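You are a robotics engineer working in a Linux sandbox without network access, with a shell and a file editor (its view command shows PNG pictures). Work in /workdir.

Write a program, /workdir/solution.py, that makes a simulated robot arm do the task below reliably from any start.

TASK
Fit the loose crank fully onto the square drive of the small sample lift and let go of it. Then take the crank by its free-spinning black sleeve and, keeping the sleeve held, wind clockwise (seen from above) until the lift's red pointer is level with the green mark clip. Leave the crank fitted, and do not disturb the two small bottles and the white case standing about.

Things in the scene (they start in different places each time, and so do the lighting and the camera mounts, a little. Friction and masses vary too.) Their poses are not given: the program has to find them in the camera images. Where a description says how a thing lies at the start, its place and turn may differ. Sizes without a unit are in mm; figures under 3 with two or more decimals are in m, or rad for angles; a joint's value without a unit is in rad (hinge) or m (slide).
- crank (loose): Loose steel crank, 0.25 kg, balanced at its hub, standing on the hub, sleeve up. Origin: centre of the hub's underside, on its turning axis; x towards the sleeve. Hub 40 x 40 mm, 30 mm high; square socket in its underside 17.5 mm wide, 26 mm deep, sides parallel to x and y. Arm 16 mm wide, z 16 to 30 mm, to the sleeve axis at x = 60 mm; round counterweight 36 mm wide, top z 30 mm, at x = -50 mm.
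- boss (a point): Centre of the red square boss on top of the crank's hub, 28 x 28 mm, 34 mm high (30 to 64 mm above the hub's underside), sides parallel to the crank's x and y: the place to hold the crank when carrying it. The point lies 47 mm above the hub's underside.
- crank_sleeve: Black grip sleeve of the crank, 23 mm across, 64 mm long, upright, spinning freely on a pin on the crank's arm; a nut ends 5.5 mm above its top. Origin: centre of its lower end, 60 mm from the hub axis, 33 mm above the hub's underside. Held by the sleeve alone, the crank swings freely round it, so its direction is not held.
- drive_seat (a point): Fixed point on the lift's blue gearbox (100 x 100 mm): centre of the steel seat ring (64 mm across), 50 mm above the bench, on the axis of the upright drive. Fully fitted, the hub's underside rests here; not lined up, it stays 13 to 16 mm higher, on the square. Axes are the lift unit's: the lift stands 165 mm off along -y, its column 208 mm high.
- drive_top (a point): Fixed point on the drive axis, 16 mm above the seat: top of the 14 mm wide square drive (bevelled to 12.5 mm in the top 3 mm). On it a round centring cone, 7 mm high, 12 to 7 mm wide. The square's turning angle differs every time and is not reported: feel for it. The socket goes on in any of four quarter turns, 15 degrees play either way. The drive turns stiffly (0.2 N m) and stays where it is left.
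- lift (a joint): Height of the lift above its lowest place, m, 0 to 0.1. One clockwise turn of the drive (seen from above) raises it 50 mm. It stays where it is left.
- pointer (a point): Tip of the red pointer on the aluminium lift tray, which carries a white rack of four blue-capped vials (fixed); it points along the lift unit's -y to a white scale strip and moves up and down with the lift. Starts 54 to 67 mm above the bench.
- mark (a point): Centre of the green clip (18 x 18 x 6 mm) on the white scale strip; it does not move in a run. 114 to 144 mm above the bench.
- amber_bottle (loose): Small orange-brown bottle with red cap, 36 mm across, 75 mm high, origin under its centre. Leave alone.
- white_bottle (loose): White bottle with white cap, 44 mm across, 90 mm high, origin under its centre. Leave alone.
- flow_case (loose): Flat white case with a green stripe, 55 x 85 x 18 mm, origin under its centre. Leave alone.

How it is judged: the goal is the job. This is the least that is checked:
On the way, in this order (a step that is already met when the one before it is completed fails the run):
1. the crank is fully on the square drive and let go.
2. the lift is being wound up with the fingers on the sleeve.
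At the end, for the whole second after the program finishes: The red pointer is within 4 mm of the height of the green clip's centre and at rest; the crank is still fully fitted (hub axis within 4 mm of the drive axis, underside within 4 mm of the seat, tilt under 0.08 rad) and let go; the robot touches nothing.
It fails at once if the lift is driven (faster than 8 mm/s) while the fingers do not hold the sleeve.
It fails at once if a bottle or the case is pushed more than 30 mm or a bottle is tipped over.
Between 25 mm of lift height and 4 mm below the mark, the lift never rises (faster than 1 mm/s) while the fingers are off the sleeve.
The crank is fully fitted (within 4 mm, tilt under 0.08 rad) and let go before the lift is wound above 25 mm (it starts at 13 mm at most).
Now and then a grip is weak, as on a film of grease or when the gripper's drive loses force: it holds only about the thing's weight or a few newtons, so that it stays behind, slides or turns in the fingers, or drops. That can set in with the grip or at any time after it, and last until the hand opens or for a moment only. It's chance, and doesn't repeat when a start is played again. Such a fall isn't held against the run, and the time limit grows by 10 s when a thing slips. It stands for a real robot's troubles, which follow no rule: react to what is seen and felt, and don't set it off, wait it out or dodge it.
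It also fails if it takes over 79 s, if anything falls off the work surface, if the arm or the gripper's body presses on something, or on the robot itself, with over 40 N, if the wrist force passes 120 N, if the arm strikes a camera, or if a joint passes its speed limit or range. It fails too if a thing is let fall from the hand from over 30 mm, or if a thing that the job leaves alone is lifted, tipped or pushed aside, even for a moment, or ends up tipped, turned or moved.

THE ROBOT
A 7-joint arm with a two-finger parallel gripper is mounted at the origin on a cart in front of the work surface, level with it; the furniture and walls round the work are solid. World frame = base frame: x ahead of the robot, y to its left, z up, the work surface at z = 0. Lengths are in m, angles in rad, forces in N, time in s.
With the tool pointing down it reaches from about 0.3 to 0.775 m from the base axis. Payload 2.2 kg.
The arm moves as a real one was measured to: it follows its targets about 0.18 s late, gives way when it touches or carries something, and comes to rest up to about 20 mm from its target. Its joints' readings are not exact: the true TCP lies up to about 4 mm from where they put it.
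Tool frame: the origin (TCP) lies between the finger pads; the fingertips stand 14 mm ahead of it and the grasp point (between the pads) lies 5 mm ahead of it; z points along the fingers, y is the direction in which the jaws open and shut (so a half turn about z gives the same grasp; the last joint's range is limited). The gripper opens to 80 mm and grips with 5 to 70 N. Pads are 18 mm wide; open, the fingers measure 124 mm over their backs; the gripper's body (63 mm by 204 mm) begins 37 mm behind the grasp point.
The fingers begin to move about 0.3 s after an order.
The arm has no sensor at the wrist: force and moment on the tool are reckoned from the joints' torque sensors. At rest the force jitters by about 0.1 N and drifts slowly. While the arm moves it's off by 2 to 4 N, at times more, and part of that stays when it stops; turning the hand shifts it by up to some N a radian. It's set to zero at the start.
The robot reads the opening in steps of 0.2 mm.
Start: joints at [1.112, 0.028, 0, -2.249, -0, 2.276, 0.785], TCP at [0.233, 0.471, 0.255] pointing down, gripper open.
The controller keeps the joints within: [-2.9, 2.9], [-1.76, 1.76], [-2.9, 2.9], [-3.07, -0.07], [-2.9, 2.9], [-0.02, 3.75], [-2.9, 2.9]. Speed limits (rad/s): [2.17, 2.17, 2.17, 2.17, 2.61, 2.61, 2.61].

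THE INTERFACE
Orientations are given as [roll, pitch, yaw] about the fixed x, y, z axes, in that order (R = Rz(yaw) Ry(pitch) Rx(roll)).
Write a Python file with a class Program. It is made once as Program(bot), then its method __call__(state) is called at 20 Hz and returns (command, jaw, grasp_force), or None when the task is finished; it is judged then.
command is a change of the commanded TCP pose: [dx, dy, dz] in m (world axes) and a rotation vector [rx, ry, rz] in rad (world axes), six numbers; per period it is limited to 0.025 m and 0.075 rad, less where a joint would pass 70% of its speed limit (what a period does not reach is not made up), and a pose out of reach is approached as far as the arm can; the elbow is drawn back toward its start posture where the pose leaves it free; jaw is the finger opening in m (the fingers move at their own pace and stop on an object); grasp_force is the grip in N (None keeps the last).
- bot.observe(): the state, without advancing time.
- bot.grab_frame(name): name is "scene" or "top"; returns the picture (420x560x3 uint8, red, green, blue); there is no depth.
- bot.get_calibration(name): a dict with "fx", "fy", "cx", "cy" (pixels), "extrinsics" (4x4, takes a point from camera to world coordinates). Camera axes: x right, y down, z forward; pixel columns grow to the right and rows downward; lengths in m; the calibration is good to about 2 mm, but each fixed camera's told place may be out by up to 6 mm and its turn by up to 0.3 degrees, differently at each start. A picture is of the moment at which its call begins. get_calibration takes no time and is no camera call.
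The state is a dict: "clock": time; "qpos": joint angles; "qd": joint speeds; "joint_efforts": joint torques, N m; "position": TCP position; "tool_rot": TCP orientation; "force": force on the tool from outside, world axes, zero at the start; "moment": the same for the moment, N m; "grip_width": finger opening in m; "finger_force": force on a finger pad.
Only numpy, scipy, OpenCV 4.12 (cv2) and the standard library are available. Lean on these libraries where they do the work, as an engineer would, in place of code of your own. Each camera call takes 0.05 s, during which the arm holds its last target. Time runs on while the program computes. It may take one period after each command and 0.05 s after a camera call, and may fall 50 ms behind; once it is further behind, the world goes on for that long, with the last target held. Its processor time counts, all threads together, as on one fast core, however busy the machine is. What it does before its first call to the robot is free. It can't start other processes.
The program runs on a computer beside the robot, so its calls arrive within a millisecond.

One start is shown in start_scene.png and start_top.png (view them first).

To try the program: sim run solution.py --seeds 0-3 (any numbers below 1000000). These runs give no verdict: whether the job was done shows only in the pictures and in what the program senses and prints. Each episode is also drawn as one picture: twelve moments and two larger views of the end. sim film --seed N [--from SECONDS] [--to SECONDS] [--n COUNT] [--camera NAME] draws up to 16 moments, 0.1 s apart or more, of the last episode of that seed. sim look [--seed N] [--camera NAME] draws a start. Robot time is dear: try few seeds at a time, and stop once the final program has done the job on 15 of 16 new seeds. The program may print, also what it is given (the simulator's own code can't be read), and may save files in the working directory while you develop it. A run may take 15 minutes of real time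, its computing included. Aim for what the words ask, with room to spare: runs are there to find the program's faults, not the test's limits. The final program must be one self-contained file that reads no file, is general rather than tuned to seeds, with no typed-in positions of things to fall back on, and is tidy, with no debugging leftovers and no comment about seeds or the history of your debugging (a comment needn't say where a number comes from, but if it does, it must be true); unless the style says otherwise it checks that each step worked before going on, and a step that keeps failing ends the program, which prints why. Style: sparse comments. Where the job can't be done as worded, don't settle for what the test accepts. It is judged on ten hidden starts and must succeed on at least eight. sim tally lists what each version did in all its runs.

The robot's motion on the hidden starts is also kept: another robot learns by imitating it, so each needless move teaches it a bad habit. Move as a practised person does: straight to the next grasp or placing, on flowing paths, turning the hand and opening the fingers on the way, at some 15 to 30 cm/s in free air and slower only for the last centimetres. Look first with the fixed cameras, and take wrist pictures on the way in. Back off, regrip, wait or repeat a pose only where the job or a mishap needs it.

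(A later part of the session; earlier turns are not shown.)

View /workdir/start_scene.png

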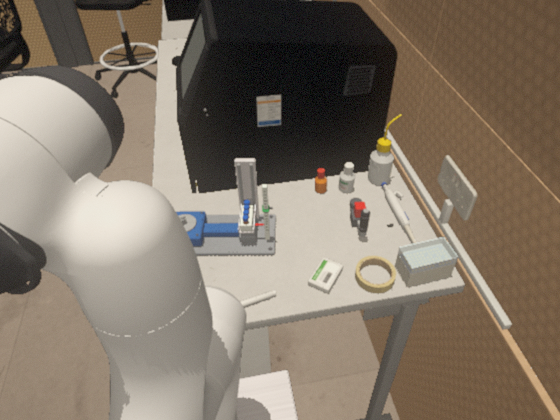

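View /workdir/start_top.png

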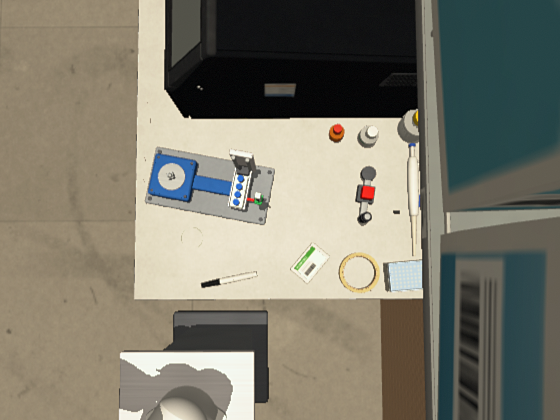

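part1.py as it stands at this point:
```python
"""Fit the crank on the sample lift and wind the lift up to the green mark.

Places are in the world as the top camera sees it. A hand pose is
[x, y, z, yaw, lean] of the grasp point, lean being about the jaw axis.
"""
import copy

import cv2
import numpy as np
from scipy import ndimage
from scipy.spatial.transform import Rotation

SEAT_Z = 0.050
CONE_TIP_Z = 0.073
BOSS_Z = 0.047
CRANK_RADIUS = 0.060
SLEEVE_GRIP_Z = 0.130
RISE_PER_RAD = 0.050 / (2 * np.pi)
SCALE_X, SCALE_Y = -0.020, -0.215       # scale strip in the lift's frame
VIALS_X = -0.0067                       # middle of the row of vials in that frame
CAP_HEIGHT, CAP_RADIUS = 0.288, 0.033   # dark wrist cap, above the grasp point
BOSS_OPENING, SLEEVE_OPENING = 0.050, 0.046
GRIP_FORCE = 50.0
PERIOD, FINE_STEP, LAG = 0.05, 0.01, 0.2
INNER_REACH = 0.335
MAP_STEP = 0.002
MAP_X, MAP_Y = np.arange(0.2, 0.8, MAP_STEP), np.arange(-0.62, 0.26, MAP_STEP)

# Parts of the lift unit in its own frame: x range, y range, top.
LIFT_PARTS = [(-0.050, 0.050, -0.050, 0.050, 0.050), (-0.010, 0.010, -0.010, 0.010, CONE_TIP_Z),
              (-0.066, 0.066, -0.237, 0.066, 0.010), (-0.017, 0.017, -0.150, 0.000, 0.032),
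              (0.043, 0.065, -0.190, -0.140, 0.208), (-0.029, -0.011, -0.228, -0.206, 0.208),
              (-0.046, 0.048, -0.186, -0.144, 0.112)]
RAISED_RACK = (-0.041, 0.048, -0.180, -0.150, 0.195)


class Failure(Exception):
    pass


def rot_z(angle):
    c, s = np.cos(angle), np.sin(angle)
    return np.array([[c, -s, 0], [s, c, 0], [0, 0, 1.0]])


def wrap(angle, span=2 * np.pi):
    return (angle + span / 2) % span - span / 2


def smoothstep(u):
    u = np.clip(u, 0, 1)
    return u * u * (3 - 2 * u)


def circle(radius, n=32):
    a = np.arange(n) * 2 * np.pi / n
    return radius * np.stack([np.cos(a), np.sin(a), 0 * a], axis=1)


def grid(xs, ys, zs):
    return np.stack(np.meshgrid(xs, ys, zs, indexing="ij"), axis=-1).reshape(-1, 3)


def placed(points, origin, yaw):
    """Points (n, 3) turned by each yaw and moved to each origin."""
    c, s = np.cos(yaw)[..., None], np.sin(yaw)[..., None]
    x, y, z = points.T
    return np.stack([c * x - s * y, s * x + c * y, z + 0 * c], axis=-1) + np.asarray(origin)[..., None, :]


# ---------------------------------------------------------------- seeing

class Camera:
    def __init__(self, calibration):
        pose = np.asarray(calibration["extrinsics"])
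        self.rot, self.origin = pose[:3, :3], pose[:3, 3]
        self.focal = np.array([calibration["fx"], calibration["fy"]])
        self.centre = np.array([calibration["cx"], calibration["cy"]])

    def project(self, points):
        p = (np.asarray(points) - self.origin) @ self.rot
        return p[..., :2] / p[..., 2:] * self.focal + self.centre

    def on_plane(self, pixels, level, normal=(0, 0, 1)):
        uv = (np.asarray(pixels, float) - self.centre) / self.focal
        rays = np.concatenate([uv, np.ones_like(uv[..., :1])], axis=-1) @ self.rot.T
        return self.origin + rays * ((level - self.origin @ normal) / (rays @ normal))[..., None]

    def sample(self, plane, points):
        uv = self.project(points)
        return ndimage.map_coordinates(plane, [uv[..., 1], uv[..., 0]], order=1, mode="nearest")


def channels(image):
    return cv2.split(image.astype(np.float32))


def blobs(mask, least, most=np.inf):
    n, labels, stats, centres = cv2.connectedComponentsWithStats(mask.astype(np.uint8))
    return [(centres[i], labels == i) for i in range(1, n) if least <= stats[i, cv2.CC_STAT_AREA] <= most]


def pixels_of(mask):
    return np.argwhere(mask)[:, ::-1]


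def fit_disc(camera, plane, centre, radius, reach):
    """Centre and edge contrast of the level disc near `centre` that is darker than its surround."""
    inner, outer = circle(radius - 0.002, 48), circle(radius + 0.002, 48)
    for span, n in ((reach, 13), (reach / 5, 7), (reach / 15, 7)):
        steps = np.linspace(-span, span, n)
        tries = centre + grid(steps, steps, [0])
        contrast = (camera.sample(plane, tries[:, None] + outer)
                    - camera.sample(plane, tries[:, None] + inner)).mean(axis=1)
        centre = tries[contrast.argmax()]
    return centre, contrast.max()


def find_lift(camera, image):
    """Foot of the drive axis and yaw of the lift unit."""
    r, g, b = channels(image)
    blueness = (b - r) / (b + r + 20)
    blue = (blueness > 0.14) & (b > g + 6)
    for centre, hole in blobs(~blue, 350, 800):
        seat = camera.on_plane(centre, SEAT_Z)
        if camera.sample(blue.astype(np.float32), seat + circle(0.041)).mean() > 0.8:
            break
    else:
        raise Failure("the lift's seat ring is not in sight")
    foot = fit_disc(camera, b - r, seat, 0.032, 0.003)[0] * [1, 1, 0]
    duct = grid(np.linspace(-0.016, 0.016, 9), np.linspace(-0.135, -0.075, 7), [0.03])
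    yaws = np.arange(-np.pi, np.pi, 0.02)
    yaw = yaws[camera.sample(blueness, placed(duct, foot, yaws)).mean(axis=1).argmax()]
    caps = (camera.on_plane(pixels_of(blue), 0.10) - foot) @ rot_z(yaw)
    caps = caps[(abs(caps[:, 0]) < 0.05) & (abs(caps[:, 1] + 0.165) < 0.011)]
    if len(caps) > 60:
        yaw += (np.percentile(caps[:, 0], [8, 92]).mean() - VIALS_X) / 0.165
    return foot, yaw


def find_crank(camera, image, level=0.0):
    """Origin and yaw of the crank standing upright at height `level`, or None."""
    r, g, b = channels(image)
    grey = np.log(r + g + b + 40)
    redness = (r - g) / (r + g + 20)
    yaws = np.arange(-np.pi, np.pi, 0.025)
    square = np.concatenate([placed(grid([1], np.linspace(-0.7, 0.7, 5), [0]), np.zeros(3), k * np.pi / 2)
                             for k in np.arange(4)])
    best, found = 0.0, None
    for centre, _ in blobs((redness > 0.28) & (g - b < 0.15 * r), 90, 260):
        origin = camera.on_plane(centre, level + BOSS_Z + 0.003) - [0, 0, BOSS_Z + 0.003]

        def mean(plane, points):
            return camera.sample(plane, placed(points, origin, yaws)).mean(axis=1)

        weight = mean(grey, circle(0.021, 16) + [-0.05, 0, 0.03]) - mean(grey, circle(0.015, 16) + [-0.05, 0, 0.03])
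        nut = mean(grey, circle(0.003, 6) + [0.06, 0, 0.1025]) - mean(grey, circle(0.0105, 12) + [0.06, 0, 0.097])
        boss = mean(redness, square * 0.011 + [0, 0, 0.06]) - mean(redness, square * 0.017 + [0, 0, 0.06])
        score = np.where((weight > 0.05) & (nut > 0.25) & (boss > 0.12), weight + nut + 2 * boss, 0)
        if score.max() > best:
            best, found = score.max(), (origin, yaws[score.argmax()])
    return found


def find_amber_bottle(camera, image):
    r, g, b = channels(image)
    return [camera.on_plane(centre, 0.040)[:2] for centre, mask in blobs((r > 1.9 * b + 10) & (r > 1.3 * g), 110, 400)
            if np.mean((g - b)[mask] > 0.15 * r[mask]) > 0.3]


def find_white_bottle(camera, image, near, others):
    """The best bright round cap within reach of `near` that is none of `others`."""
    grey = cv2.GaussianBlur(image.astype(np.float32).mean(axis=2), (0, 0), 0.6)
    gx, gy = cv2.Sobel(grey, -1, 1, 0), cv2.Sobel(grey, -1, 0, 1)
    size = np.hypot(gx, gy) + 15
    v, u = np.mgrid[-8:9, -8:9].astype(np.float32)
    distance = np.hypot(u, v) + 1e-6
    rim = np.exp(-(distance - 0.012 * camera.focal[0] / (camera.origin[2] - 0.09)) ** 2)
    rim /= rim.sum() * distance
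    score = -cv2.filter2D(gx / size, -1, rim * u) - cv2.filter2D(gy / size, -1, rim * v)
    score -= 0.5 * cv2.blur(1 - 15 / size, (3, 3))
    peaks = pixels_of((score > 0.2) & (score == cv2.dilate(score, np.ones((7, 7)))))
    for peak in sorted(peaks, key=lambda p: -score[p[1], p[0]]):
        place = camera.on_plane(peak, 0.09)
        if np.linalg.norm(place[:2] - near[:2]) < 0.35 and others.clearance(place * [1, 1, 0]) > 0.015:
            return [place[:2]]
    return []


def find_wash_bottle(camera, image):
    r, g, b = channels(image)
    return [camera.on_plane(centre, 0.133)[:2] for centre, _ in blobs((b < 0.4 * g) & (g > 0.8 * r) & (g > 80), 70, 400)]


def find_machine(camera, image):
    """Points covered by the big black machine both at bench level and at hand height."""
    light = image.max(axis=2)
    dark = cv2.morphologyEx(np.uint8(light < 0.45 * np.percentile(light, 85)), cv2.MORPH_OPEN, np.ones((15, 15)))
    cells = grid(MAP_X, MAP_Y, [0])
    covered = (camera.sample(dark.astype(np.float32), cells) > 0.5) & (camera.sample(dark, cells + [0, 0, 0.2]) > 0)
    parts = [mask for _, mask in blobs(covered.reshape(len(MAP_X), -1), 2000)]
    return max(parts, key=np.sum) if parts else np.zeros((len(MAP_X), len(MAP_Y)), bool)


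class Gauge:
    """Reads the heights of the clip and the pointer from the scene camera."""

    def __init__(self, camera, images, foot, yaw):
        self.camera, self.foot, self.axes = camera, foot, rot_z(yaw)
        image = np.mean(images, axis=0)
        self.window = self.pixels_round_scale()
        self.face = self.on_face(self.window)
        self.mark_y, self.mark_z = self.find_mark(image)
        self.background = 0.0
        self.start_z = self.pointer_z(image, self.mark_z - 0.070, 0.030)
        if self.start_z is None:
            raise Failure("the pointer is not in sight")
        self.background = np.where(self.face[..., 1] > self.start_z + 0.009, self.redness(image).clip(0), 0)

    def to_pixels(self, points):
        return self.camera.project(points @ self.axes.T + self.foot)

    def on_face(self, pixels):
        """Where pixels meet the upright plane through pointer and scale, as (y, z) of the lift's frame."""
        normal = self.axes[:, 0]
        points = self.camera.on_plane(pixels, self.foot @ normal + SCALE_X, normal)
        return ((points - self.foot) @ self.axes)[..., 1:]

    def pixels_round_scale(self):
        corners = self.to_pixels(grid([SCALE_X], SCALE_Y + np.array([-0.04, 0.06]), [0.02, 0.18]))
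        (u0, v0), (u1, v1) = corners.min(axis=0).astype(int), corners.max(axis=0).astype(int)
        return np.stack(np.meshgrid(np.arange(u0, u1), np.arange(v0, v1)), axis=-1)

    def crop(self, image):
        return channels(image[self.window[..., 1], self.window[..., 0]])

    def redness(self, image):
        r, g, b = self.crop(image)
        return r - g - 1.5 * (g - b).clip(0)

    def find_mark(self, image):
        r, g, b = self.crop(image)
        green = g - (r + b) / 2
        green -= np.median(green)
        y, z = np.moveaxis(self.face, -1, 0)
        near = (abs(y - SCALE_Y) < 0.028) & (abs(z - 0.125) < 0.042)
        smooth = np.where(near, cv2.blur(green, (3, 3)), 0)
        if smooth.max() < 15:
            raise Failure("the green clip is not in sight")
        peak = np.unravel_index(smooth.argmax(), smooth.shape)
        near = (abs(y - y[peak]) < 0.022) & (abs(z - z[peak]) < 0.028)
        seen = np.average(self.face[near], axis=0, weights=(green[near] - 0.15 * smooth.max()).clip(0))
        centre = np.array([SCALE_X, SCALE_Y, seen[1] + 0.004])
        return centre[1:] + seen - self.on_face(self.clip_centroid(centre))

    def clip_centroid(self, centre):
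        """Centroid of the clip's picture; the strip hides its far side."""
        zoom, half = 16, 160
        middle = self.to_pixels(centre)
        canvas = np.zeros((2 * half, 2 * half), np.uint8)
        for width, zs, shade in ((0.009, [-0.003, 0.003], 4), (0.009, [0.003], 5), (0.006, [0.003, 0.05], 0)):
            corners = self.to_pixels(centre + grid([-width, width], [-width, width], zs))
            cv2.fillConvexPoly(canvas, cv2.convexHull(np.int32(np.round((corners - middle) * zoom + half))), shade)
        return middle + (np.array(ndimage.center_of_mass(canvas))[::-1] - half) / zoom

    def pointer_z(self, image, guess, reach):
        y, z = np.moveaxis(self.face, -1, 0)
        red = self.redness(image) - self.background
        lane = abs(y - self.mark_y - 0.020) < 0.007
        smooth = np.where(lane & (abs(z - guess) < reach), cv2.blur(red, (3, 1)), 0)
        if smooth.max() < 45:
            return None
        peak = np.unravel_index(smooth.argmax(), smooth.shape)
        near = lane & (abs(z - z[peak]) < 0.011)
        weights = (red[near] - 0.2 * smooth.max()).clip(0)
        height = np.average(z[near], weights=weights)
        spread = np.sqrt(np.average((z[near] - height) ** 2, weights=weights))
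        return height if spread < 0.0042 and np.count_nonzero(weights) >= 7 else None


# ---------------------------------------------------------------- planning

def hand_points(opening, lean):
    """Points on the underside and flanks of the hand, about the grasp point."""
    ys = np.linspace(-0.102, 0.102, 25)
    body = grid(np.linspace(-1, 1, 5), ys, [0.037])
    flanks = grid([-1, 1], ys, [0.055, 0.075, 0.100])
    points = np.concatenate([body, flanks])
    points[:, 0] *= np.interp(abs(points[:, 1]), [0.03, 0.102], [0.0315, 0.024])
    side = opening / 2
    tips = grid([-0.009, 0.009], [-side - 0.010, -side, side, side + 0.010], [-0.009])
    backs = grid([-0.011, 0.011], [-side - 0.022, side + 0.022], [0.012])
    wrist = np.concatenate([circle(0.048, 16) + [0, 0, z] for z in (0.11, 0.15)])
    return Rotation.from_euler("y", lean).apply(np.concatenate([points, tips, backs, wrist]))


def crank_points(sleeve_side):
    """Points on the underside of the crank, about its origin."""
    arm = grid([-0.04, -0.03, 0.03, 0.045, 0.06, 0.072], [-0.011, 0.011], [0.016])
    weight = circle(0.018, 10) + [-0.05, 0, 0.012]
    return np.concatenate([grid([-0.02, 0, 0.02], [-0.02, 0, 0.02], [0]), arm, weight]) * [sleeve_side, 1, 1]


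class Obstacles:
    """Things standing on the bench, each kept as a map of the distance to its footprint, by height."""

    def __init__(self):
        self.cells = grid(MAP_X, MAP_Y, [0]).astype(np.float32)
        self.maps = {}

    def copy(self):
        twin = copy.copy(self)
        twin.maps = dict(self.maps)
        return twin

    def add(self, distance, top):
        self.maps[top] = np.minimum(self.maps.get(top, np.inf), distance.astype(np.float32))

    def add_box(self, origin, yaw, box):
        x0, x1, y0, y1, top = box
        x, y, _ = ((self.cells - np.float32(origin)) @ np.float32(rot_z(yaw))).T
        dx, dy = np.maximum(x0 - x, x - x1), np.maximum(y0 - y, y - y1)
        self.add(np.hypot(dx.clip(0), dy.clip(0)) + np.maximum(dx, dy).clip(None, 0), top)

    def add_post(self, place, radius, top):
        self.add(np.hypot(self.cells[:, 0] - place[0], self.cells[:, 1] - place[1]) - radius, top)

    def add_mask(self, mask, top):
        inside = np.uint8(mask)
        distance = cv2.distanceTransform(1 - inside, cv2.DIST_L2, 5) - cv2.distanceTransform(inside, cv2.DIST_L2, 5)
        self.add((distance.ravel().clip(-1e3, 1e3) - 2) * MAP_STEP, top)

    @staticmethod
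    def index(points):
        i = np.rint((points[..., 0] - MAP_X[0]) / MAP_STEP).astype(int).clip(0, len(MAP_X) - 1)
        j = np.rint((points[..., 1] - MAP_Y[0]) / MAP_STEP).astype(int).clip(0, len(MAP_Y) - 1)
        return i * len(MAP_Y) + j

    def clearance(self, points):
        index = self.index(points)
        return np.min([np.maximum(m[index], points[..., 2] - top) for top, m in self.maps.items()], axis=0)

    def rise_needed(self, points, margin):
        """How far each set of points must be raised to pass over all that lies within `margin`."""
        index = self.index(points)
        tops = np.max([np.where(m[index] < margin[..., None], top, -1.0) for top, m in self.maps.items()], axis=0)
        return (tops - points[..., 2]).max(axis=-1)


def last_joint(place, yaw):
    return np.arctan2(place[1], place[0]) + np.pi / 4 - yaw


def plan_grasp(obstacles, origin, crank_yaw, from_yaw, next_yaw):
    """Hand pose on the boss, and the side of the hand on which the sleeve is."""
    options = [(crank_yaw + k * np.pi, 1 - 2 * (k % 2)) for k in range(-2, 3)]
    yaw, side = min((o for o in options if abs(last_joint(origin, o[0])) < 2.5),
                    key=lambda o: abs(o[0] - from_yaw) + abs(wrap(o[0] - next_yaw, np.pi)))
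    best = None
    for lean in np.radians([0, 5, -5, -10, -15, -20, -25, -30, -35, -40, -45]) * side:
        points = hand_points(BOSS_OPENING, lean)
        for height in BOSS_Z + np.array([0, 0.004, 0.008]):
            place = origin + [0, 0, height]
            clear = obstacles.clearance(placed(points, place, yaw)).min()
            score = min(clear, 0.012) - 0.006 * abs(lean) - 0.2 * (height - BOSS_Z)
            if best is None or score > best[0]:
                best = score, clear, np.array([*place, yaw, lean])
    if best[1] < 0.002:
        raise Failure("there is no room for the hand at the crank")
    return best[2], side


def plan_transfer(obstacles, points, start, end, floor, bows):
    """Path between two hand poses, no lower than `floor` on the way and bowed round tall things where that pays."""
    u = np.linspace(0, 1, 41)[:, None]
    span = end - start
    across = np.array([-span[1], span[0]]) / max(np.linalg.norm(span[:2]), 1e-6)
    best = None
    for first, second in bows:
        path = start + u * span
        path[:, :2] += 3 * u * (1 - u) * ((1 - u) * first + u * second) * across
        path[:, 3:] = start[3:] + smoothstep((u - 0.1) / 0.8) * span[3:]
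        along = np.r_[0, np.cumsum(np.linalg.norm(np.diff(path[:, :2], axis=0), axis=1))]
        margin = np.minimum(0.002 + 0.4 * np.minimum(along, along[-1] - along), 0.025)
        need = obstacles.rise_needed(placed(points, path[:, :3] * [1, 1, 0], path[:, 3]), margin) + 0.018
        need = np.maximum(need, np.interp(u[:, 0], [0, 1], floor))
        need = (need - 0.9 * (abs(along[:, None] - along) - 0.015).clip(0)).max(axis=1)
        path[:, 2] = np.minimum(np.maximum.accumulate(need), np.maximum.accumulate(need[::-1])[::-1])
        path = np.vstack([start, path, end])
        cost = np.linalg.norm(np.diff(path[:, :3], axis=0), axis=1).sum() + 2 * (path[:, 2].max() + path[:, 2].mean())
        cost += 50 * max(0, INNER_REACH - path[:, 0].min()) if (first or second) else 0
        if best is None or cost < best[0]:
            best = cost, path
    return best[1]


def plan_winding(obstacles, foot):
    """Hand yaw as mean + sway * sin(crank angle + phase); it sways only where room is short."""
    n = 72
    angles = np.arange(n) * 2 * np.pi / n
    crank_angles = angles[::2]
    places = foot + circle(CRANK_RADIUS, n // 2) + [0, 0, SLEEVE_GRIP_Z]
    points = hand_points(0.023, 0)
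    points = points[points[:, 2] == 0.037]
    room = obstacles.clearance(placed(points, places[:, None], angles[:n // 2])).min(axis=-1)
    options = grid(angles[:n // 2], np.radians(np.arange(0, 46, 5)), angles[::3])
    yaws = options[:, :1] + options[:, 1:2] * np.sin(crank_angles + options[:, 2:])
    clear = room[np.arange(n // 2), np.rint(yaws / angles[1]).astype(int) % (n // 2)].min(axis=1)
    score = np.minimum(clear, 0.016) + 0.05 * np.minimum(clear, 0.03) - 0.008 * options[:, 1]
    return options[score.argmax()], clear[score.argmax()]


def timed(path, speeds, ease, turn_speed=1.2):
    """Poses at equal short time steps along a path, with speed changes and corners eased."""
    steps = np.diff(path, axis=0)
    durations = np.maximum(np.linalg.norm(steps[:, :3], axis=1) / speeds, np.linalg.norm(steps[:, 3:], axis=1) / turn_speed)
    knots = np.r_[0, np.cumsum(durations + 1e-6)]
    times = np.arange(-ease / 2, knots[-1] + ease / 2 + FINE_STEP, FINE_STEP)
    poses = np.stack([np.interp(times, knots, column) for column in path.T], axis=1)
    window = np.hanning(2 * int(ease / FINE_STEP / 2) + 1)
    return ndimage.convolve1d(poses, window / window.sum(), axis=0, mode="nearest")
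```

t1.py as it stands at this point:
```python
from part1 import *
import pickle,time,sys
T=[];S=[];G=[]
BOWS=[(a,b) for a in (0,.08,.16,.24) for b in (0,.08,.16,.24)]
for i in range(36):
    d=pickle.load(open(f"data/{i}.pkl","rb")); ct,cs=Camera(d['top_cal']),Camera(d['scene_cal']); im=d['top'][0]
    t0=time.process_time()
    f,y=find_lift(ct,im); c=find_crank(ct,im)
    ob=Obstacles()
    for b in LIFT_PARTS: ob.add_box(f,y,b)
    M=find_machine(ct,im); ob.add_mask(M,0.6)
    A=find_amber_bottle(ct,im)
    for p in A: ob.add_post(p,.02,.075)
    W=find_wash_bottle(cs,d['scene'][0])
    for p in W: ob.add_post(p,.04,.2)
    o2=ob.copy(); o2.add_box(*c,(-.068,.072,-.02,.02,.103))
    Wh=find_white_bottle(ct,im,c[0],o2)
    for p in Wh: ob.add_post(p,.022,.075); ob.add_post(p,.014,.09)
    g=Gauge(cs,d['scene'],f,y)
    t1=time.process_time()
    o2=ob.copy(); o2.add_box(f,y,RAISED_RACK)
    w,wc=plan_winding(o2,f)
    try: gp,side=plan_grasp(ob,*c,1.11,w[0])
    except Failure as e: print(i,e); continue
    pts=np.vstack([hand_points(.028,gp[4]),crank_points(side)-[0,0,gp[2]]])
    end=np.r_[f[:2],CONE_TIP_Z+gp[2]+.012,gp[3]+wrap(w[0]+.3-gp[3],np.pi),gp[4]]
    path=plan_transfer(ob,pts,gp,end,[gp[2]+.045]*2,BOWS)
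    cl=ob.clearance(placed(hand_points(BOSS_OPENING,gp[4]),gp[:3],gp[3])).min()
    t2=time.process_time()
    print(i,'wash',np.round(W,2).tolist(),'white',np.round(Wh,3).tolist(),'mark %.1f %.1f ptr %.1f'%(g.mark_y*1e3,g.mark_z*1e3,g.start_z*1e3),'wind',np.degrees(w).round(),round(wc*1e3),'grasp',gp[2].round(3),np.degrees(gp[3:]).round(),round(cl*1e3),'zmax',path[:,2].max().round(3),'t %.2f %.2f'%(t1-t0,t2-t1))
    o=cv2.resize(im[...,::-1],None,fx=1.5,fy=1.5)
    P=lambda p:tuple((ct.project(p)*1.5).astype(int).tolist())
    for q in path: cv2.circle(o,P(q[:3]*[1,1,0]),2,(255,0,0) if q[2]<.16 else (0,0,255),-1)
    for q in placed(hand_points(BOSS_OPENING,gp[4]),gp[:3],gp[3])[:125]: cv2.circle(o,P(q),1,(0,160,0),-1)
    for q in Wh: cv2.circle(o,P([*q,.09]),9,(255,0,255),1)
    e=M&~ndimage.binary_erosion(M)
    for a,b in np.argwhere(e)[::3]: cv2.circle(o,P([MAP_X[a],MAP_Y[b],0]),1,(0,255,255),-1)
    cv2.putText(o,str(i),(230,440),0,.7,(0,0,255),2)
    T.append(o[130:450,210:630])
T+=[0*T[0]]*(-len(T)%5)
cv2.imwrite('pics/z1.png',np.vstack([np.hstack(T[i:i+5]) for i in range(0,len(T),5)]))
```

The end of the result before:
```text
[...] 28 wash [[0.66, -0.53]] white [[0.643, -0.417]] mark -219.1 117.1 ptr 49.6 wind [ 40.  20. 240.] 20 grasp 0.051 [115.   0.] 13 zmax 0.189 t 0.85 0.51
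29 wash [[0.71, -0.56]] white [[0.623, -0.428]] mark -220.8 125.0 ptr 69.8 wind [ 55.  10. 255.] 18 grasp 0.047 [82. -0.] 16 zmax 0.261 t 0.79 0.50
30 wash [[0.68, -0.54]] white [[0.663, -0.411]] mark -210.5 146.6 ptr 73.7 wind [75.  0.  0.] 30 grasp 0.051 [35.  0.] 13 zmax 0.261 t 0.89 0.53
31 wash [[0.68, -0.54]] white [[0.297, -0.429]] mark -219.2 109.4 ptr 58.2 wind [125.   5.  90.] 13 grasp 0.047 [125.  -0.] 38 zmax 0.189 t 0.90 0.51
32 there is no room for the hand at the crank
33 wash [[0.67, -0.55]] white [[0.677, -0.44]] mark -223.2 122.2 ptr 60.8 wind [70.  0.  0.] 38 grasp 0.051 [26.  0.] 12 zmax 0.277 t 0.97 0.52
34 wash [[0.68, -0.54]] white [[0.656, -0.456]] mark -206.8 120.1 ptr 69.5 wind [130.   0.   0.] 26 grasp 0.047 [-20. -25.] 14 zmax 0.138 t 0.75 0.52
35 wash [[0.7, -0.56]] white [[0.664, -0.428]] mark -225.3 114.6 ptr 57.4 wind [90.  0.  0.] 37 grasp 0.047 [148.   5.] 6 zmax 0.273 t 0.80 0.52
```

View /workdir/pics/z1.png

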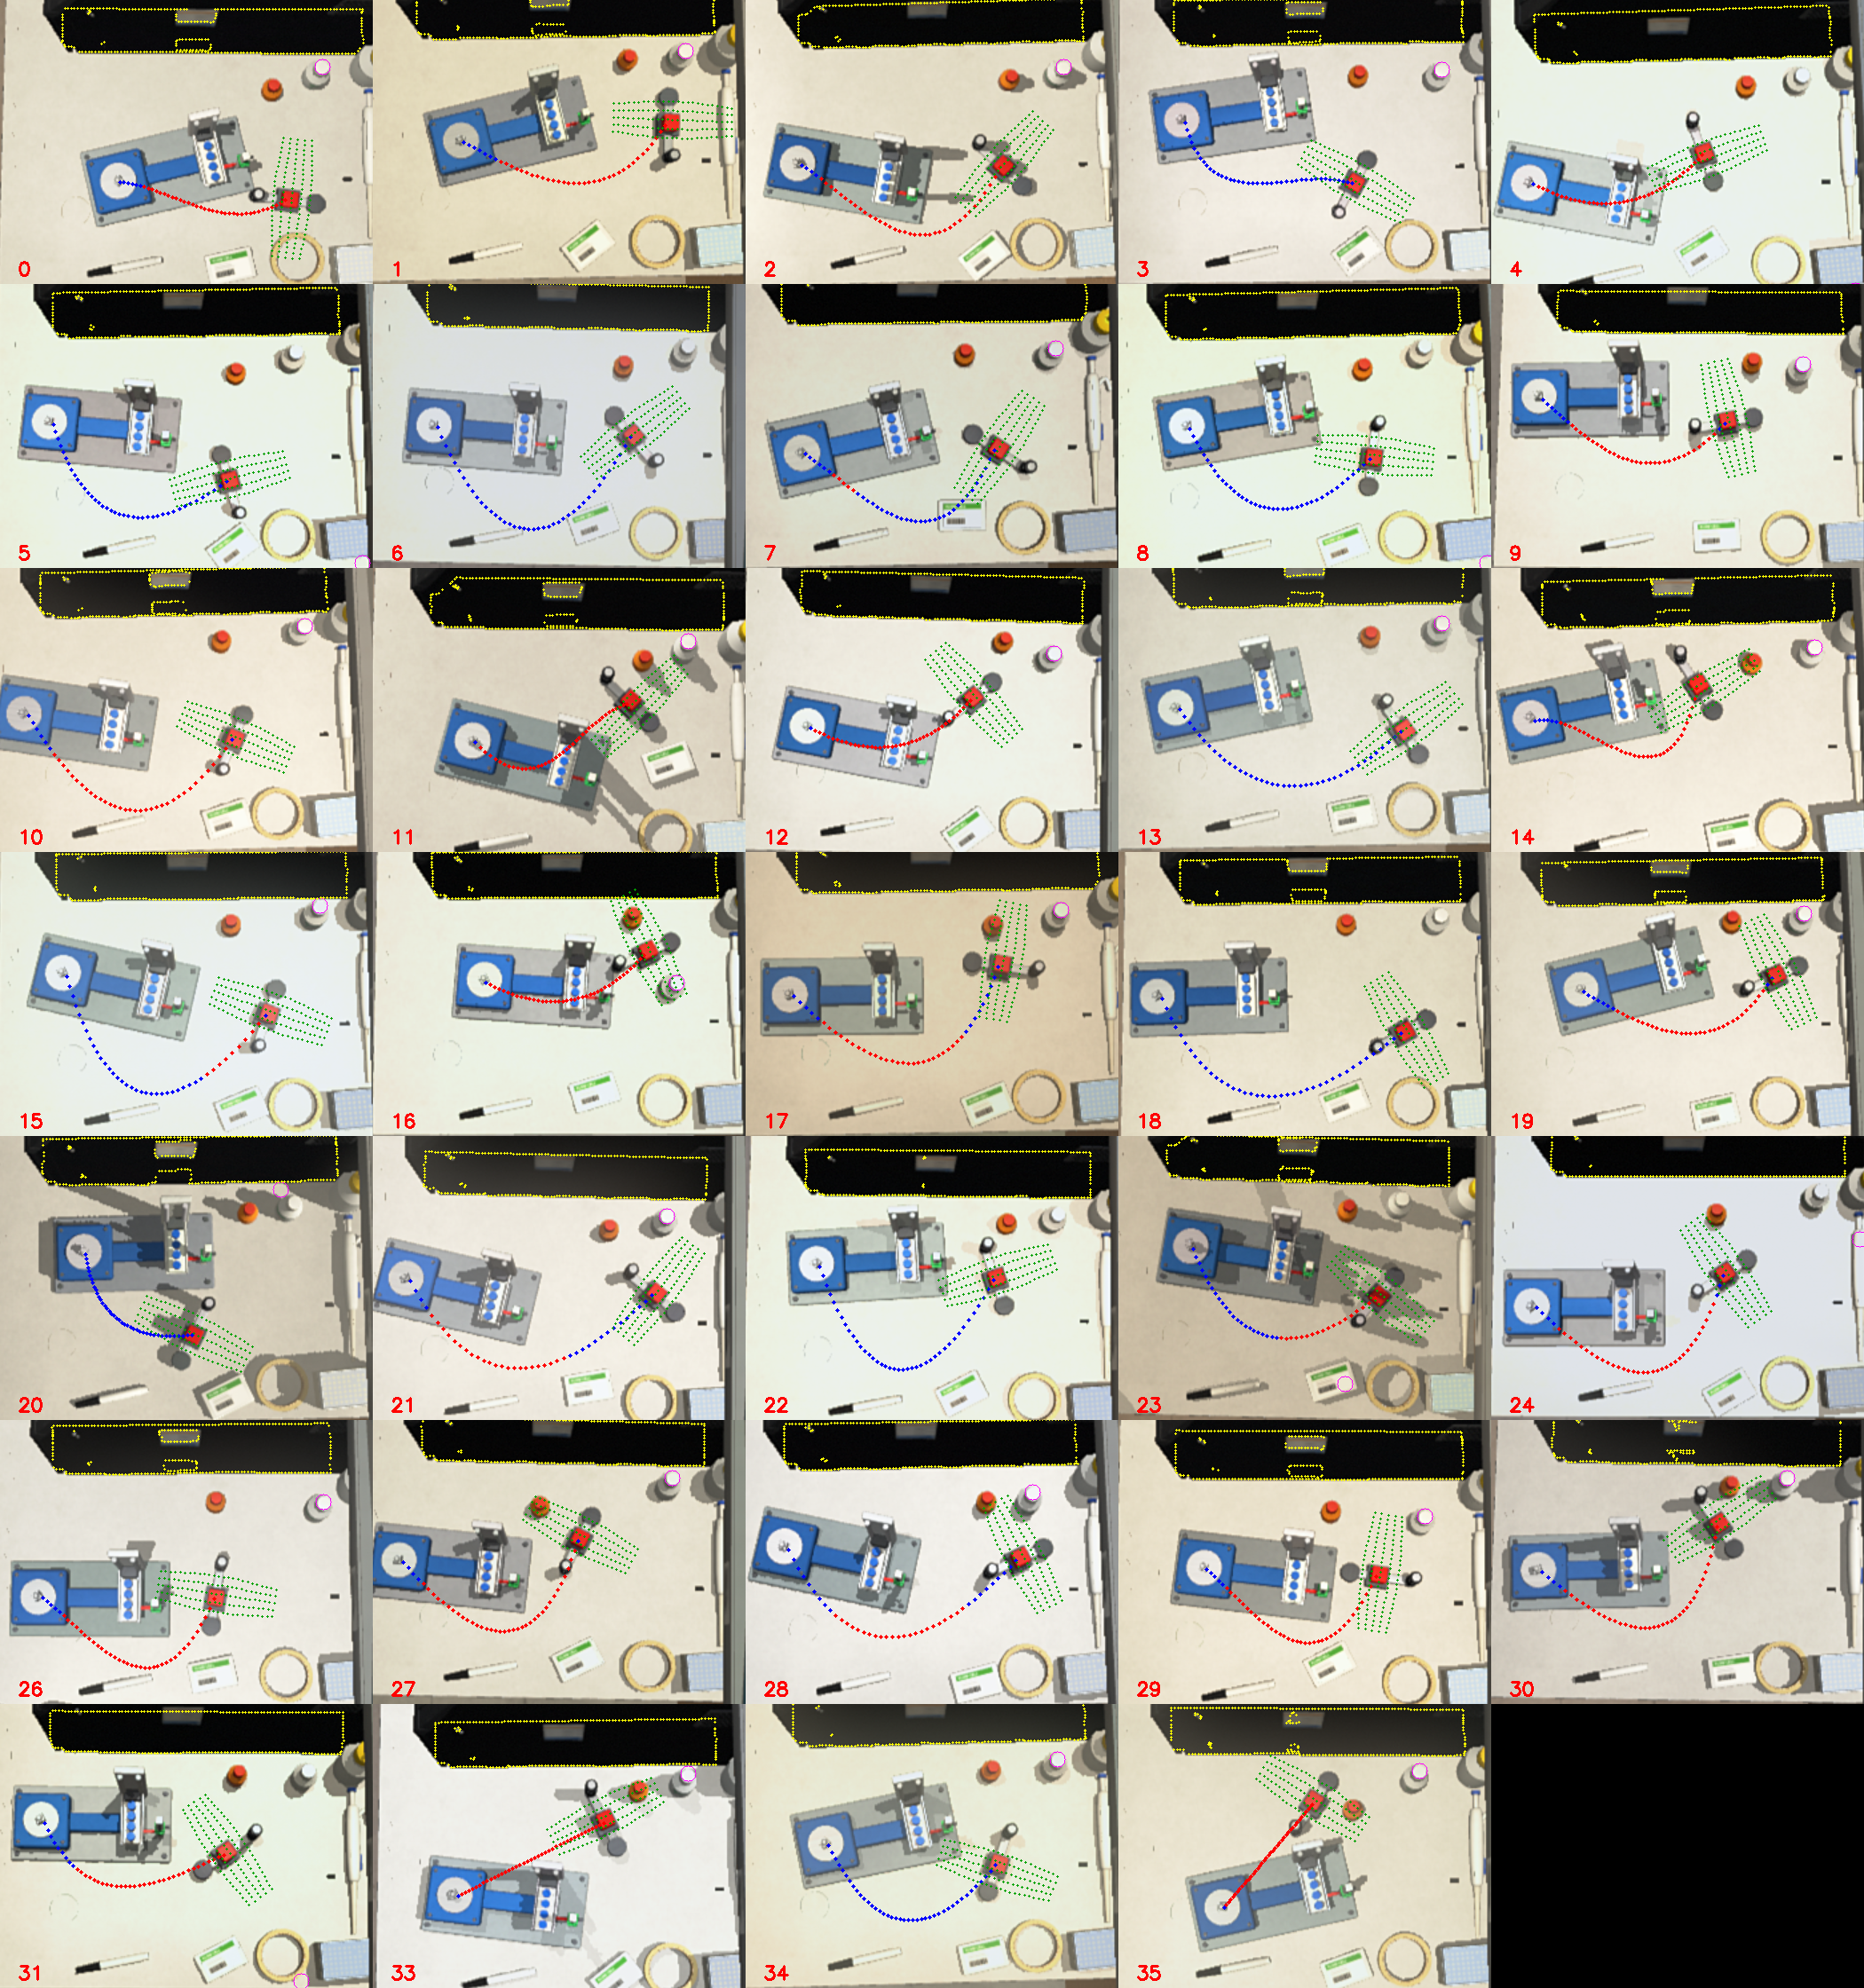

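```bash
cd /workdir; cat > t2.py <<'E'
from part1 import *
import pickle
R=[];T=[]
Y,Z=np.meshgrid(np.arange(0.06,-0.03,-0.0005),np.arange(0.24,0,-0.0005))
ims=[];info=[]
for i in range(36):
    d=pickle.load(open(f"data/{i}.pkl","rb")); ct,cs=Camera(d['top_cal']),Camera(d['scene_cal']); im=d['top'][0]
    f,y=find_lift(ct,im); g=Gauge(cs,d['scene'],f,y); I=np.mean(d['scene'],0)
    P=np.stack([0*Y+SCALE_X,Y+g.mark_y,Z],-1)@g.axes.T+f
    r=np.stack([cs.sample(I[...,k],P) for k in (2,1,0)],-1)
    # top cap of the strip: bright band
    prof=r.mean(2)[:,114:126].mean(1); zz=Z[:,0]
    k=ndimage.gaussian_filter1d(prof,2,order=1); sel=(zz>0.175)&(zz<0.215)
    j=np.where(sel,-k,-9).argmax()
    ref=zz[j]
    info.append((i,ref*1e3,(g.mark_z-ref)*1e3,(g.start_z-ref)*1e3,np.degrees(y)))
    r=r.astype(np.uint8).copy()
    for z,c in ((ref,(255,0,0)),(g.mark_z,(0,255,0)),(g.start_z,(0,0,255))): cv2.line(r,(150,int((0.24-z)/0.0005)),(180,int((0.24-z)/0.0005)),c)
    T.append(r)
a=np.array(info); np.set_printoptions(precision=1,suppress=True,linewidth=200)
print(a[:,1].mean(),a[:,1].std()); print(np.sort(a[:,2])+a[:,1].mean()); print(np.sort(a[:,3])+a[:,1].mean()); print(np.sort(a[:,2]-a[:,3]))
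cv2.imwrite('pics/z1.png',np.vstack([np.hstack(T[i:i+12]) for i in range(0,36,12)]))
E
python3 t2.py; python3 -m cProfile -s tottime t1.py | grep -A25 "function calls"
```

```text
186.30555555555551 5.408683575944461
[112.8 112.9 113.9 114.2 114.2 114.9 115.7 116.4 118.1 118.2 119.8 119.9 121.9 123.  123.3 124.3 125.6 125.8 126.3 127.4 128.4 128.8 131.3 131.5 132.1 132.8 132.8 134.2 136.3 137.9 138.9 140.  140.2
 140.4 144.1 144.3]
[53.4 54.4 55.7 55.8 56.1 56.4 57.4 57.6 58.2 60.4 60.5 60.5 60.9 60.9 61.  61.5 61.6 61.8 61.9 62.1 62.4 62.5 62.6 63.  63.1 63.3 63.5 63.9 64.7 64.8 65.1 65.9 66.  67.4 67.9 68.4]
[50.5 50.6 50.8 51.2 54.4 55.2 55.2 55.4 57.2 58.2 58.4 59.  61.  61.3 61.6 64.7 64.9 65.5 65.8 65.8 66.3 67.5 67.6 68.2 69.4 69.5 71.8 72.6 72.9 73.9 78.  78.2 79.6 79.9 83.6 84.1]
         1057076 function calls (1040781 primitive calls) in 18.087 seconds

   Ordered by: internal time

   ncalls  tottime  percall  cumtime  percall filename:lineno(function)
      324    1.895    0.006    2.168    0.007 part1.py:319(add_box)
     9557    1.726    0.000    1.726    0.000 {method 'reduce' of 'numpy.ufunc' objects}
    14474    1.502    0.000    1.522    0.000 part1.py:80(project)
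       72    1.252    0.017    1.252    0.017 {filter2D}
      576    1.064    0.002    1.064    0.002 {built-in method scipy.ndimage._nd_image.geometric_transform}
      544    1.013    0.002    1.411    0.003 part1.py:343(rise_needed)
     1331    0.887    0.001    1.758    0.001 part1.py:339(clearance)
       36    0.768    0.021    2.383    0.066 part1.py:397(plan_winding)
      144    0.613    0.004    0.659    0.005 part1.py:325(add_post)
     2232    0.562    0.000    0.674    0.000 part1.py:64(placed)
        1    0.412    0.412    0.412    0.412 {imwrite}
     6026    0.314    0.000    0.355    0.000 _methods.py:98(_clip)
     6402    0.280    0.000    0.295    0.000 shape_base.py:380(stack)
      252    0.237    0.001    0.237    0.001 {split}
    20188    0.231    0.000    0.231    0.000 {method 'astype' of 'numpy.ndarray' objects}
     1875    0.217    0.000    0.426    0.000 part1.py:333(index)
       36    0.212    0.006    2.000    0.056 part1.py:171(find_white_bottle)
      180    0.198    0.001    0.198    0.001 {connectedComponentsWithStats}
     8160    0.166    0.000    0.216    0.000 _stride_tricks_impl.py:340(_broadcast_to)
       34    0.157    0.005    2.154    0.063 part1.py:373(plan_transfer)
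       34    0.128    0.004    0.128    0.004 {resize}
```

```bash
cd /workdir; python3 - <<'E'
s=open('part1.py').read()
a=s.index('def find_white_bottle'); b=s.index('def find_wash_bottle')
s=s[:a]+'''def find_white_bottle(camera, image, others):
    """The best bright round cap on a round shoulder that is none of `others`."""
    grey = cv2.GaussianBlur(cv2.cvtColor(image, cv2.COLOR_RGB2GRAY).astype(np.float32), (0, 0), 0.6)
    gx, gy = cv2.Sobel(grey, -1, 1, 0), cv2.Sobel(grey, -1, 0, 1)
    size = cv2.magnitude(gx, gy) + 15
    gx, gy = gx / size, gy / size
    v, u = np.mgrid[-8:9, -8:9].astype(np.float32)
    distance = np.hypot(u, v) + 1e-6
    rim = np.exp(-(distance - 0.012 * camera.focal[0] / (camera.origin[2] - 0.09)) ** 2)
    rim /= rim.sum() * distance
    cap = -cv2.filter2D(gx, -1, rim * u) - cv2.filter2D(gy, -1, rim * v) - 0.5 * cv2.blur(1 - 15 / size, (3, 3))
    peaks = pixels_of((cap > 0.15) & (cap == cv2.dilate(cap, np.ones((5, 5)))))
    places = camera.on_plane(peaks, 0.09) * [1, 1, 0]
    rims = places[:, None] + circle(0.021) + [0, 0, 0.052]
    outward = camera.project(rims) - camera.project(rims.mean(axis=1, keepdims=True))
    outward /= np.linalg.norm(outward, axis=-1, keepdims=True)
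    nx, ny = camera.sample(gx, rims), camera.sample(gy, rims)
    radial, round_about = nx * outward[..., 0] + ny * outward[..., 1], ny * outward[..., 0] - nx * outward[..., 1]
    score = cap[peaks[:, 1], peaks[:, 0]] + (radial ** 2 - round_about ** 2).mean(axis=1)
    on_map = (abs(places[:, 0] - MAP_X.mean()) < np.ptp(MAP_X) / 2) & (abs(places[:, 1] - MAP_Y.mean()) < np.ptp(MAP_Y) / 2)
    score[~on_map | (others.clearance(places) < 0.015)] = 0
    global DBG; DBG=np.sort(score)[-2:]
    return [places[score.argmax(), :2]] if score.max() > 0.3 else []


'''+s[b:]
a=s.index('def find_machine'); b=s.index('class Gauge')
s=s[:a]+'''def find_machine(camera, image):
    """Map cells covered by the big black machine both at bench level and at hand height."""
    light = cv2.max(cv2.max(image[..., 0], image[..., 1]), image[..., 2])
    dark = cv2.morphologyEx(np.uint8(light < 0.45 * np.percentile(light[::4, ::4], 85)), cv2.MORPH_OPEN, np.ones((15, 15)))
    covered = True
    for z in (0, 0.2):
        corners = camera.project(grid(MAP_X[[0, -1]], MAP_Y[[0, -1]], [z]))
        cells = grid([0, len(MAP_X) - 1], [0, len(MAP_Y) - 1], [0])[:, 1::-1]
        to_map = cv2.getPerspectiveTransform(np.float32(corners), np.float32(cells))
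        covered = covered & (cv2.warpPerspective(dark, to_map, (len(MAP_Y), len(MAP_X))) > 0)
    parts = [mask for _, mask in blobs(covered, 2000)]
    if not parts:
        return np.zeros_like(covered)
    return cv2.morphologyEx(np.uint8(max(parts, key=np.sum)), cv2.MORPH_CLOSE, np.ones((41, 41))) > 0


'''+s[b:]
a=s.index('class Obstacles'); b=s.index('    def add_mask')
s=s[:a]+'''class Obstacles:
    """Things standing on the bench, kept as maps of the distance to their footprints, by height."""

    def __init__(self, others=None):
        self.maps = dict(others.maps) if others else {}

    def add(self, distance, top):
        self.maps[top] = np.minimum(self.maps.get(top, np.inf), distance.ravel())

    @staticmethod
    def offsets(place):
        return np.float32(MAP_X - place[0])[:, None], np.float32(MAP_Y - place[1])

    def add_box(self, origin, yaw, box):
        x0, x1, y0, y1, top = box
        u, v = self.offsets(origin)
        c, s = float(np.cos(yaw)), float(np.sin(yaw))
        dx = abs(c * u + s * v - (x0 + x1) / 2) - (x1 - x0) / 2
        dy = abs(c * v - s * u - (y0 + y1) / 2) - (y1 - y0) / 2
        self.add(cv2.magnitude(np.maximum(dx, 0), np.maximum(dy, 0)) + np.minimum(np.maximum(dx, dy), 0), top)

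    def add_post(self, place, radius, top):
        u, v = self.offsets(place)
        self.add(np.sqrt(u * u + v * v) - radius, top)

'''+s[b:]
s=s.replace("import copy\n\n","")
a=s.index('def plan_grasp'); b=s.index('def plan_transfer')
s=s[:a]+'''def plan_grasp(obstacles, origin, crank_yaw, from_yaw, next_yaw):
    """Hand pose on the boss, and the side of the hand on which the sleeve is.

    Where the hand's body has no room, the hand leans, grips higher, or comes
    in twisted, so that the closing jaws turn the crank.
    """
    options = [(crank_yaw + k * np.pi, 1 - 2 * (k % 2)) for k in range(-2, 3)]
    yaw, side = min((o for o in options if abs(last_joint(origin, o[0])) < 2.4),
                    key=lambda o: abs(o[0] - from_yaw) + abs(wrap(o[0] - next_yaw, np.pi)))
    twists = np.radians(np.arange(-30, 31, 5))
    turned = obstacles.clearance(placed(crank_points(side), origin + [0, 0, 0.004], yaw + twists)).min(axis=1)
    turned = np.where(twists == 0, np.inf, turned)
    crowded = Obstacles(obstacles)
    crowded.add_post(origin + rot_z(crank_yaw)[:, 0] * CRANK_RADIUS, 0.009, 0.1)
    best = None
    for lean in np.radians([0, 5, -5, -10, -15, -20, -25, -30]) * side:
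        points = hand_points(BOSS_OPENING, lean)
        for height in BOSS_Z + np.array([0, 0.004, 0.008, 0.012]):
            place = origin + [0, 0, height]
            clear = np.minimum(crowded.clearance(placed(points, place, yaw + twists)).min(axis=1), turned)
            score = np.minimum(clear, 0.012) - 0.005 * abs(lean) - 0.25 * (height - BOSS_Z)
            score -= 0.002 * (twists != 0) + 0.006 * abs(twists)
            k = score.argmax()
            if best is None or score[k] > best[0]:
                best = score[k], clear[k], np.array([*place, yaw + twists[k], lean])
    if best[1] < 0.002:
        raise Failure("there is no room for the hand at the crank")
    global DBG2; DBG2=best[1],np.degrees(best[2][3]-yaw)
    return best[2], side


'''+s[b:]
s=s.replace("BOSS_OPENING, SLEEVE_OPENING = 0.050","BOSS_OPENING, SLEEVE_OPENING = 0.048")
open('part1.py','w').write(s)
t=open('t1.py').read()
t=t.replace("ob.copy()","Obstacles(ob)").replace("im,c[0],o2","im,o2").replace("ob.add_post(p,.02,.075)","ob.add_post(p,.019,.055);ob.add_post(p,.011,.075)").replace("'wash',np.round(W,2).tolist(),","part1.DBG.round(2),np.round(part1.DBG2,3),").replace("import pickle","import part1,pickle")
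open('t1.py','w').write(t)
E
OPENBLAS_NUM_THREADS=1 python3 t1.py
```

```text
0 [0.6  1.02] [0.019 0.   ] white [[0.672, -0.444]] mark -221.8 124.2 ptr 54.8 wind [90.  0.  0.] 36 grasp 0.047 [84.  0.] 45 zmax 0.189 t 0.24 0.20
1 [0.56 0.93] [0.02 0.  ] white [[0.66, -0.45]] mark -222.4 129.0 ptr 63.2 wind [125.   0.   0.] 30 grasp 0.047 [-3. -0.] 38 zmax 0.189 t 0.17 0.15
2 [0.75 0.75] [0.021 0.   ] white [[0.328, -0.331]] mark -210.8 123.5 ptr 51.6 wind [65.  0.  0.] 37 grasp 0.047 [46.  0.] 51 zmax 0.257 t 0.16 0.15
3 [0.61 0.97] [0.02 0.  ] white [[0.645, -0.466]] mark -207.0 139.4 ptr 59.6 wind [135.   5.  75.] 14 grasp 0.047 [-31.  -0.] 45 zmax 0.138 t 0.15 0.12
4 [0.7  0.83] [0.013 0.   ] white [[0.653, -0.451]] mark -213.3 128.5 ptr 67.5 wind [60.  0.  0.] 30 grasp 0.047 [ 19. -25.] 13 zmax 0.273 t 0.15 0.16
5 [0.73 0.88] [0.02 0.  ] white [[0.66, -0.423]] mark -212.1 128.0 ptr 60.5 wind [120.   0.   0.] 16 grasp 0.047 [13. -0.] 50 zmax 0.138 t 0.18 0.12
6 [0.61 0.84] [0.019 0.   ] white [[0.667, -0.457]] mark -210.0 138.4 ptr 73.6 wind [115.   0.   0.] 29 grasp 0.047 [39. -0.] 42 zmax 0.138 t 0.15 0.11
7 [0.62 1.  ] [0.02 0.  ] white [[0.648, -0.463]] mark -217.1 120.1 ptr 54.6 wind [85.  0.  0.] 31 grasp 0.047 [54. -0.] 65 zmax 0.161 t 0.15 0.18
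8 [0.67 0.69] [0.019 0.   ] white [[0.288, -0.541]] mark -214.1 132.3 ptr 74.1 wind [130.   0.   0.] 18 grasp 0.047 [-8.  0.] 34 zmax 0.138 t 0.20 0.14
9 [0.57 0.91] [0.019 0.   ] white [[0.643, -0.426]] mark -215.1 108.9 ptr 58.3 wind [125.   5.  90.] 16 grasp 0.047 [104.   0.] 29 zmax 0.189 t 0.18 0.17
10 [0.59 0.98] [0.019 0.   ] white [[0.667, -0.459]] mark -215.2 121.1 ptr 65.7 wind [105.   0.   0.] 31 grasp 0.047 [-25.  -0.] 56 zmax 0.189 t 0.16 0.15
11 [0.63 1.08] [1.3e-02 1.5e+01] white [[0.662, -0.443]] mark -212.1 142.9 ptr 58.8 wind [60.  0.  0.] 32 grasp 0.051 [61.  0.] 13 zmax 0.277 t 0.15 0.16
12 [0.58 0.96] [0.019 0.   ] white [[0.635, -0.442]] mark -221.9 121.6 ptr 62.6 wind [65.  0.  0.] 33 grasp 0.047 [132.   0.] 55 zmax 0.273 t 0.15 0.16
13 [0.53 1.01] [0.02 0.  ] white [[0.661, -0.456]] mark -220.0 117.5 ptr 55.9 wind [115.   0.   0.] 32 grasp 0.047 [35.  0.] 80 zmax 0.138 t 0.14 0.12
14 [0.62 0.91] [1.0e-02 2.5e+01] white [[0.645, -0.458]] mark -216.5 131.6 ptr 65.8 wind [125.   0.   0.] 35 grasp 0.047 [56. -5.] 11 zmax 0.257 t 0.14 0.12
15 [0.7 0.9] [0.02 0.  ] white [[0.677, -0.447]] mark -222.9 115.9 ptr 60.8 wind [ 35.  20. 225.] 16 grasp 0.047 [-21.  -0.] 40 zmax 0.189 t 0.17 0.15
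16 [0.58 0.88] [0.004 0.   ] white [[0.537, -0.429]] mark -209.7 113.9 ptr 63.2 wind [ 50.  20. 240.] 19 grasp 0.059 [115.   5.] 4 zmax 0.285 t 0.16 0.15
17 [0.54 1.04] [0.012 0.   ] white [[0.65, -0.444]] mark -212.1 132.0 ptr 73.6 wind [110.   0.   0.] 33 grasp 0.055 [79. -0.] 12 zmax 0.189 t 0.13 0.17
18 [0.69 0.91] [0.019 0.   ] white [[0.668, -0.45]] mark -222.1 126.5 ptr 60.2 wind [110.   0.   0.] 35 grasp 0.047 [119.   0.] 100 zmax 0.138 t 0.16 0.17
19 [0.61 0.99] [0.012 0.   ] white [[0.672, -0.45]] mark -222.0 122.5 ptr 48.6 wind [135.   5.  60.] 19 grasp 0.047 [115.   0.] 12 zmax 0.189 t 0.15 0.13
20 [0.81 0.98] [0.019 0.   ] white [[0.656, -0.441]] mark -215.6 119.1 ptr 64.7 wind [135.  25.  75.] 5 grasp 0.047 [-27.   0.] 50 zmax 0.138 t 0.14 0.12
21 [0.56 0.91] [0.019 0.   ] white [[0.667, -0.42]] mark -223.1 148.5 ptr 68.9 wind [110.   0.   0.] 18 grasp 0.047 [53.  0.] 23 zmax 0.189 t 0.16 0.13
22 [0.62 0.81] [0.015 0.   ] white [[0.665, -0.446]] mark -213.5 134.3 ptr 50.6 wind [140.  10.  45.] 9 grasp 0.047 [19.  0.] 15 zmax 0.138 t 0.16 0.14
23 [0.66 0.96] [0.018 0.   ] white [[0.669, -0.416]] mark -212.3 132.9 ptr 60.2 wind [ 40.  45. 240.] 16 grasp 0.047 [141.   0.] 22 zmax 0.189 t 0.17 0.18
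24 [0.71 0.79] [0.014 0.   ] white [[0.662, -0.453]] mark -219.0 131.8 ptr 63.6 wind [75.  0.  0.] 34 grasp 0.047 [125.   0.] 14 zmax 0.189 t 0.16 0.14
25 [0.74 1.08] [0.008 0.   ] white [[0.647, -0.438]] mark -218.3 116.3 ptr 51.6 wind [125.  15.  60.] 15 grasp 0.051 [72. -0.] 8 zmax 0.277 t 0.16 0.15
26 [0.62 1.  ] [  0.014 -10.   ] white [[0.633, -0.468]] mark -211.3 138.2 ptr 60.0 wind [75.  0.  0.] 35 grasp 0.047 [-20.   0.] 14 zmax 0.189 t 0.16 0.14
27 [0.59 0.89] [0.013 0.   ] white [[0.675, -0.441]] mark -210.0 130.6 ptr 61.1 wind [70.  0.  0.] 33 grasp 0.051 [-26.  -0.] 13 zmax 0.214 t 0.17 0.17
28 [0.6  0.71] [0.013 0.   ] white [[0.643, -0.417]] mark -219.1 117.1 ptr 49.6 wind [ 40.  20. 240.] 20 grasp 0.051 [115.   0.] 13 zmax 0.189 t 0.17 0.16
29 [0.91 1.04] [0.016 0.   ] white [[0.623, -0.428]] mark -220.8 125.0 ptr 69.8 wind [ 55.  10. 255.] 18 grasp 0.047 [82. -0.] 16 zmax 0.261 t 0.17 0.17
30 [0.62 0.83] [0.015 0.   ] white [[0.663, -0.411]] mark -210.5 146.6 ptr 73.7 wind [75.  0.  0.] 30 grasp 0.047 [ 35. -10.] 15 zmax 0.257 t 0.15 0.17
31 [0.56 0.78] [0.019 0.   ] white [[0.666, -0.446]] mark -219.2 109.4 ptr 58.2 wind [125.   5.  90.] 13 grasp 0.047 [125.  -0.] 38 zmax 0.189 t 0.15 0.13
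32 [0.67 0.88] [ 6.0e-03 -2.5e+01] white [[0.652, -0.413]] mark -227.3 138.1 ptr 60.1 wind [70.  0.  0.] 34 grasp 0.047 [-43.   5.] 6 zmax 0.273 t 0.17 0.13
33 [0.65 0.93] [0.013 0.   ] white [[0.677, -0.437]] mark -223.2 122.2 ptr 60.8 wind [70.  0.  0.] 38 grasp 0.051 [26.  0.] 13 zmax 0.277 t 0.16 0.17
34 [0.57 0.85] [0.014 0.   ] white [[0.656, -0.456]] mark -206.8 120.1 ptr 69.5 wind [130.   0.   0.] 26 grasp 0.047 [-20. -25.] 14 zmax 0.138 t 0.18 0.20
35 [0.61 1.02] [0.012 0.   ] white [[0.664, -0.428]] mark -225.3 114.6 ptr 57.4 wind [90.  0.  0.] 37 grasp 0.055 [148.   0.] 12 zmax 0.281 t 0.18 0.19
```

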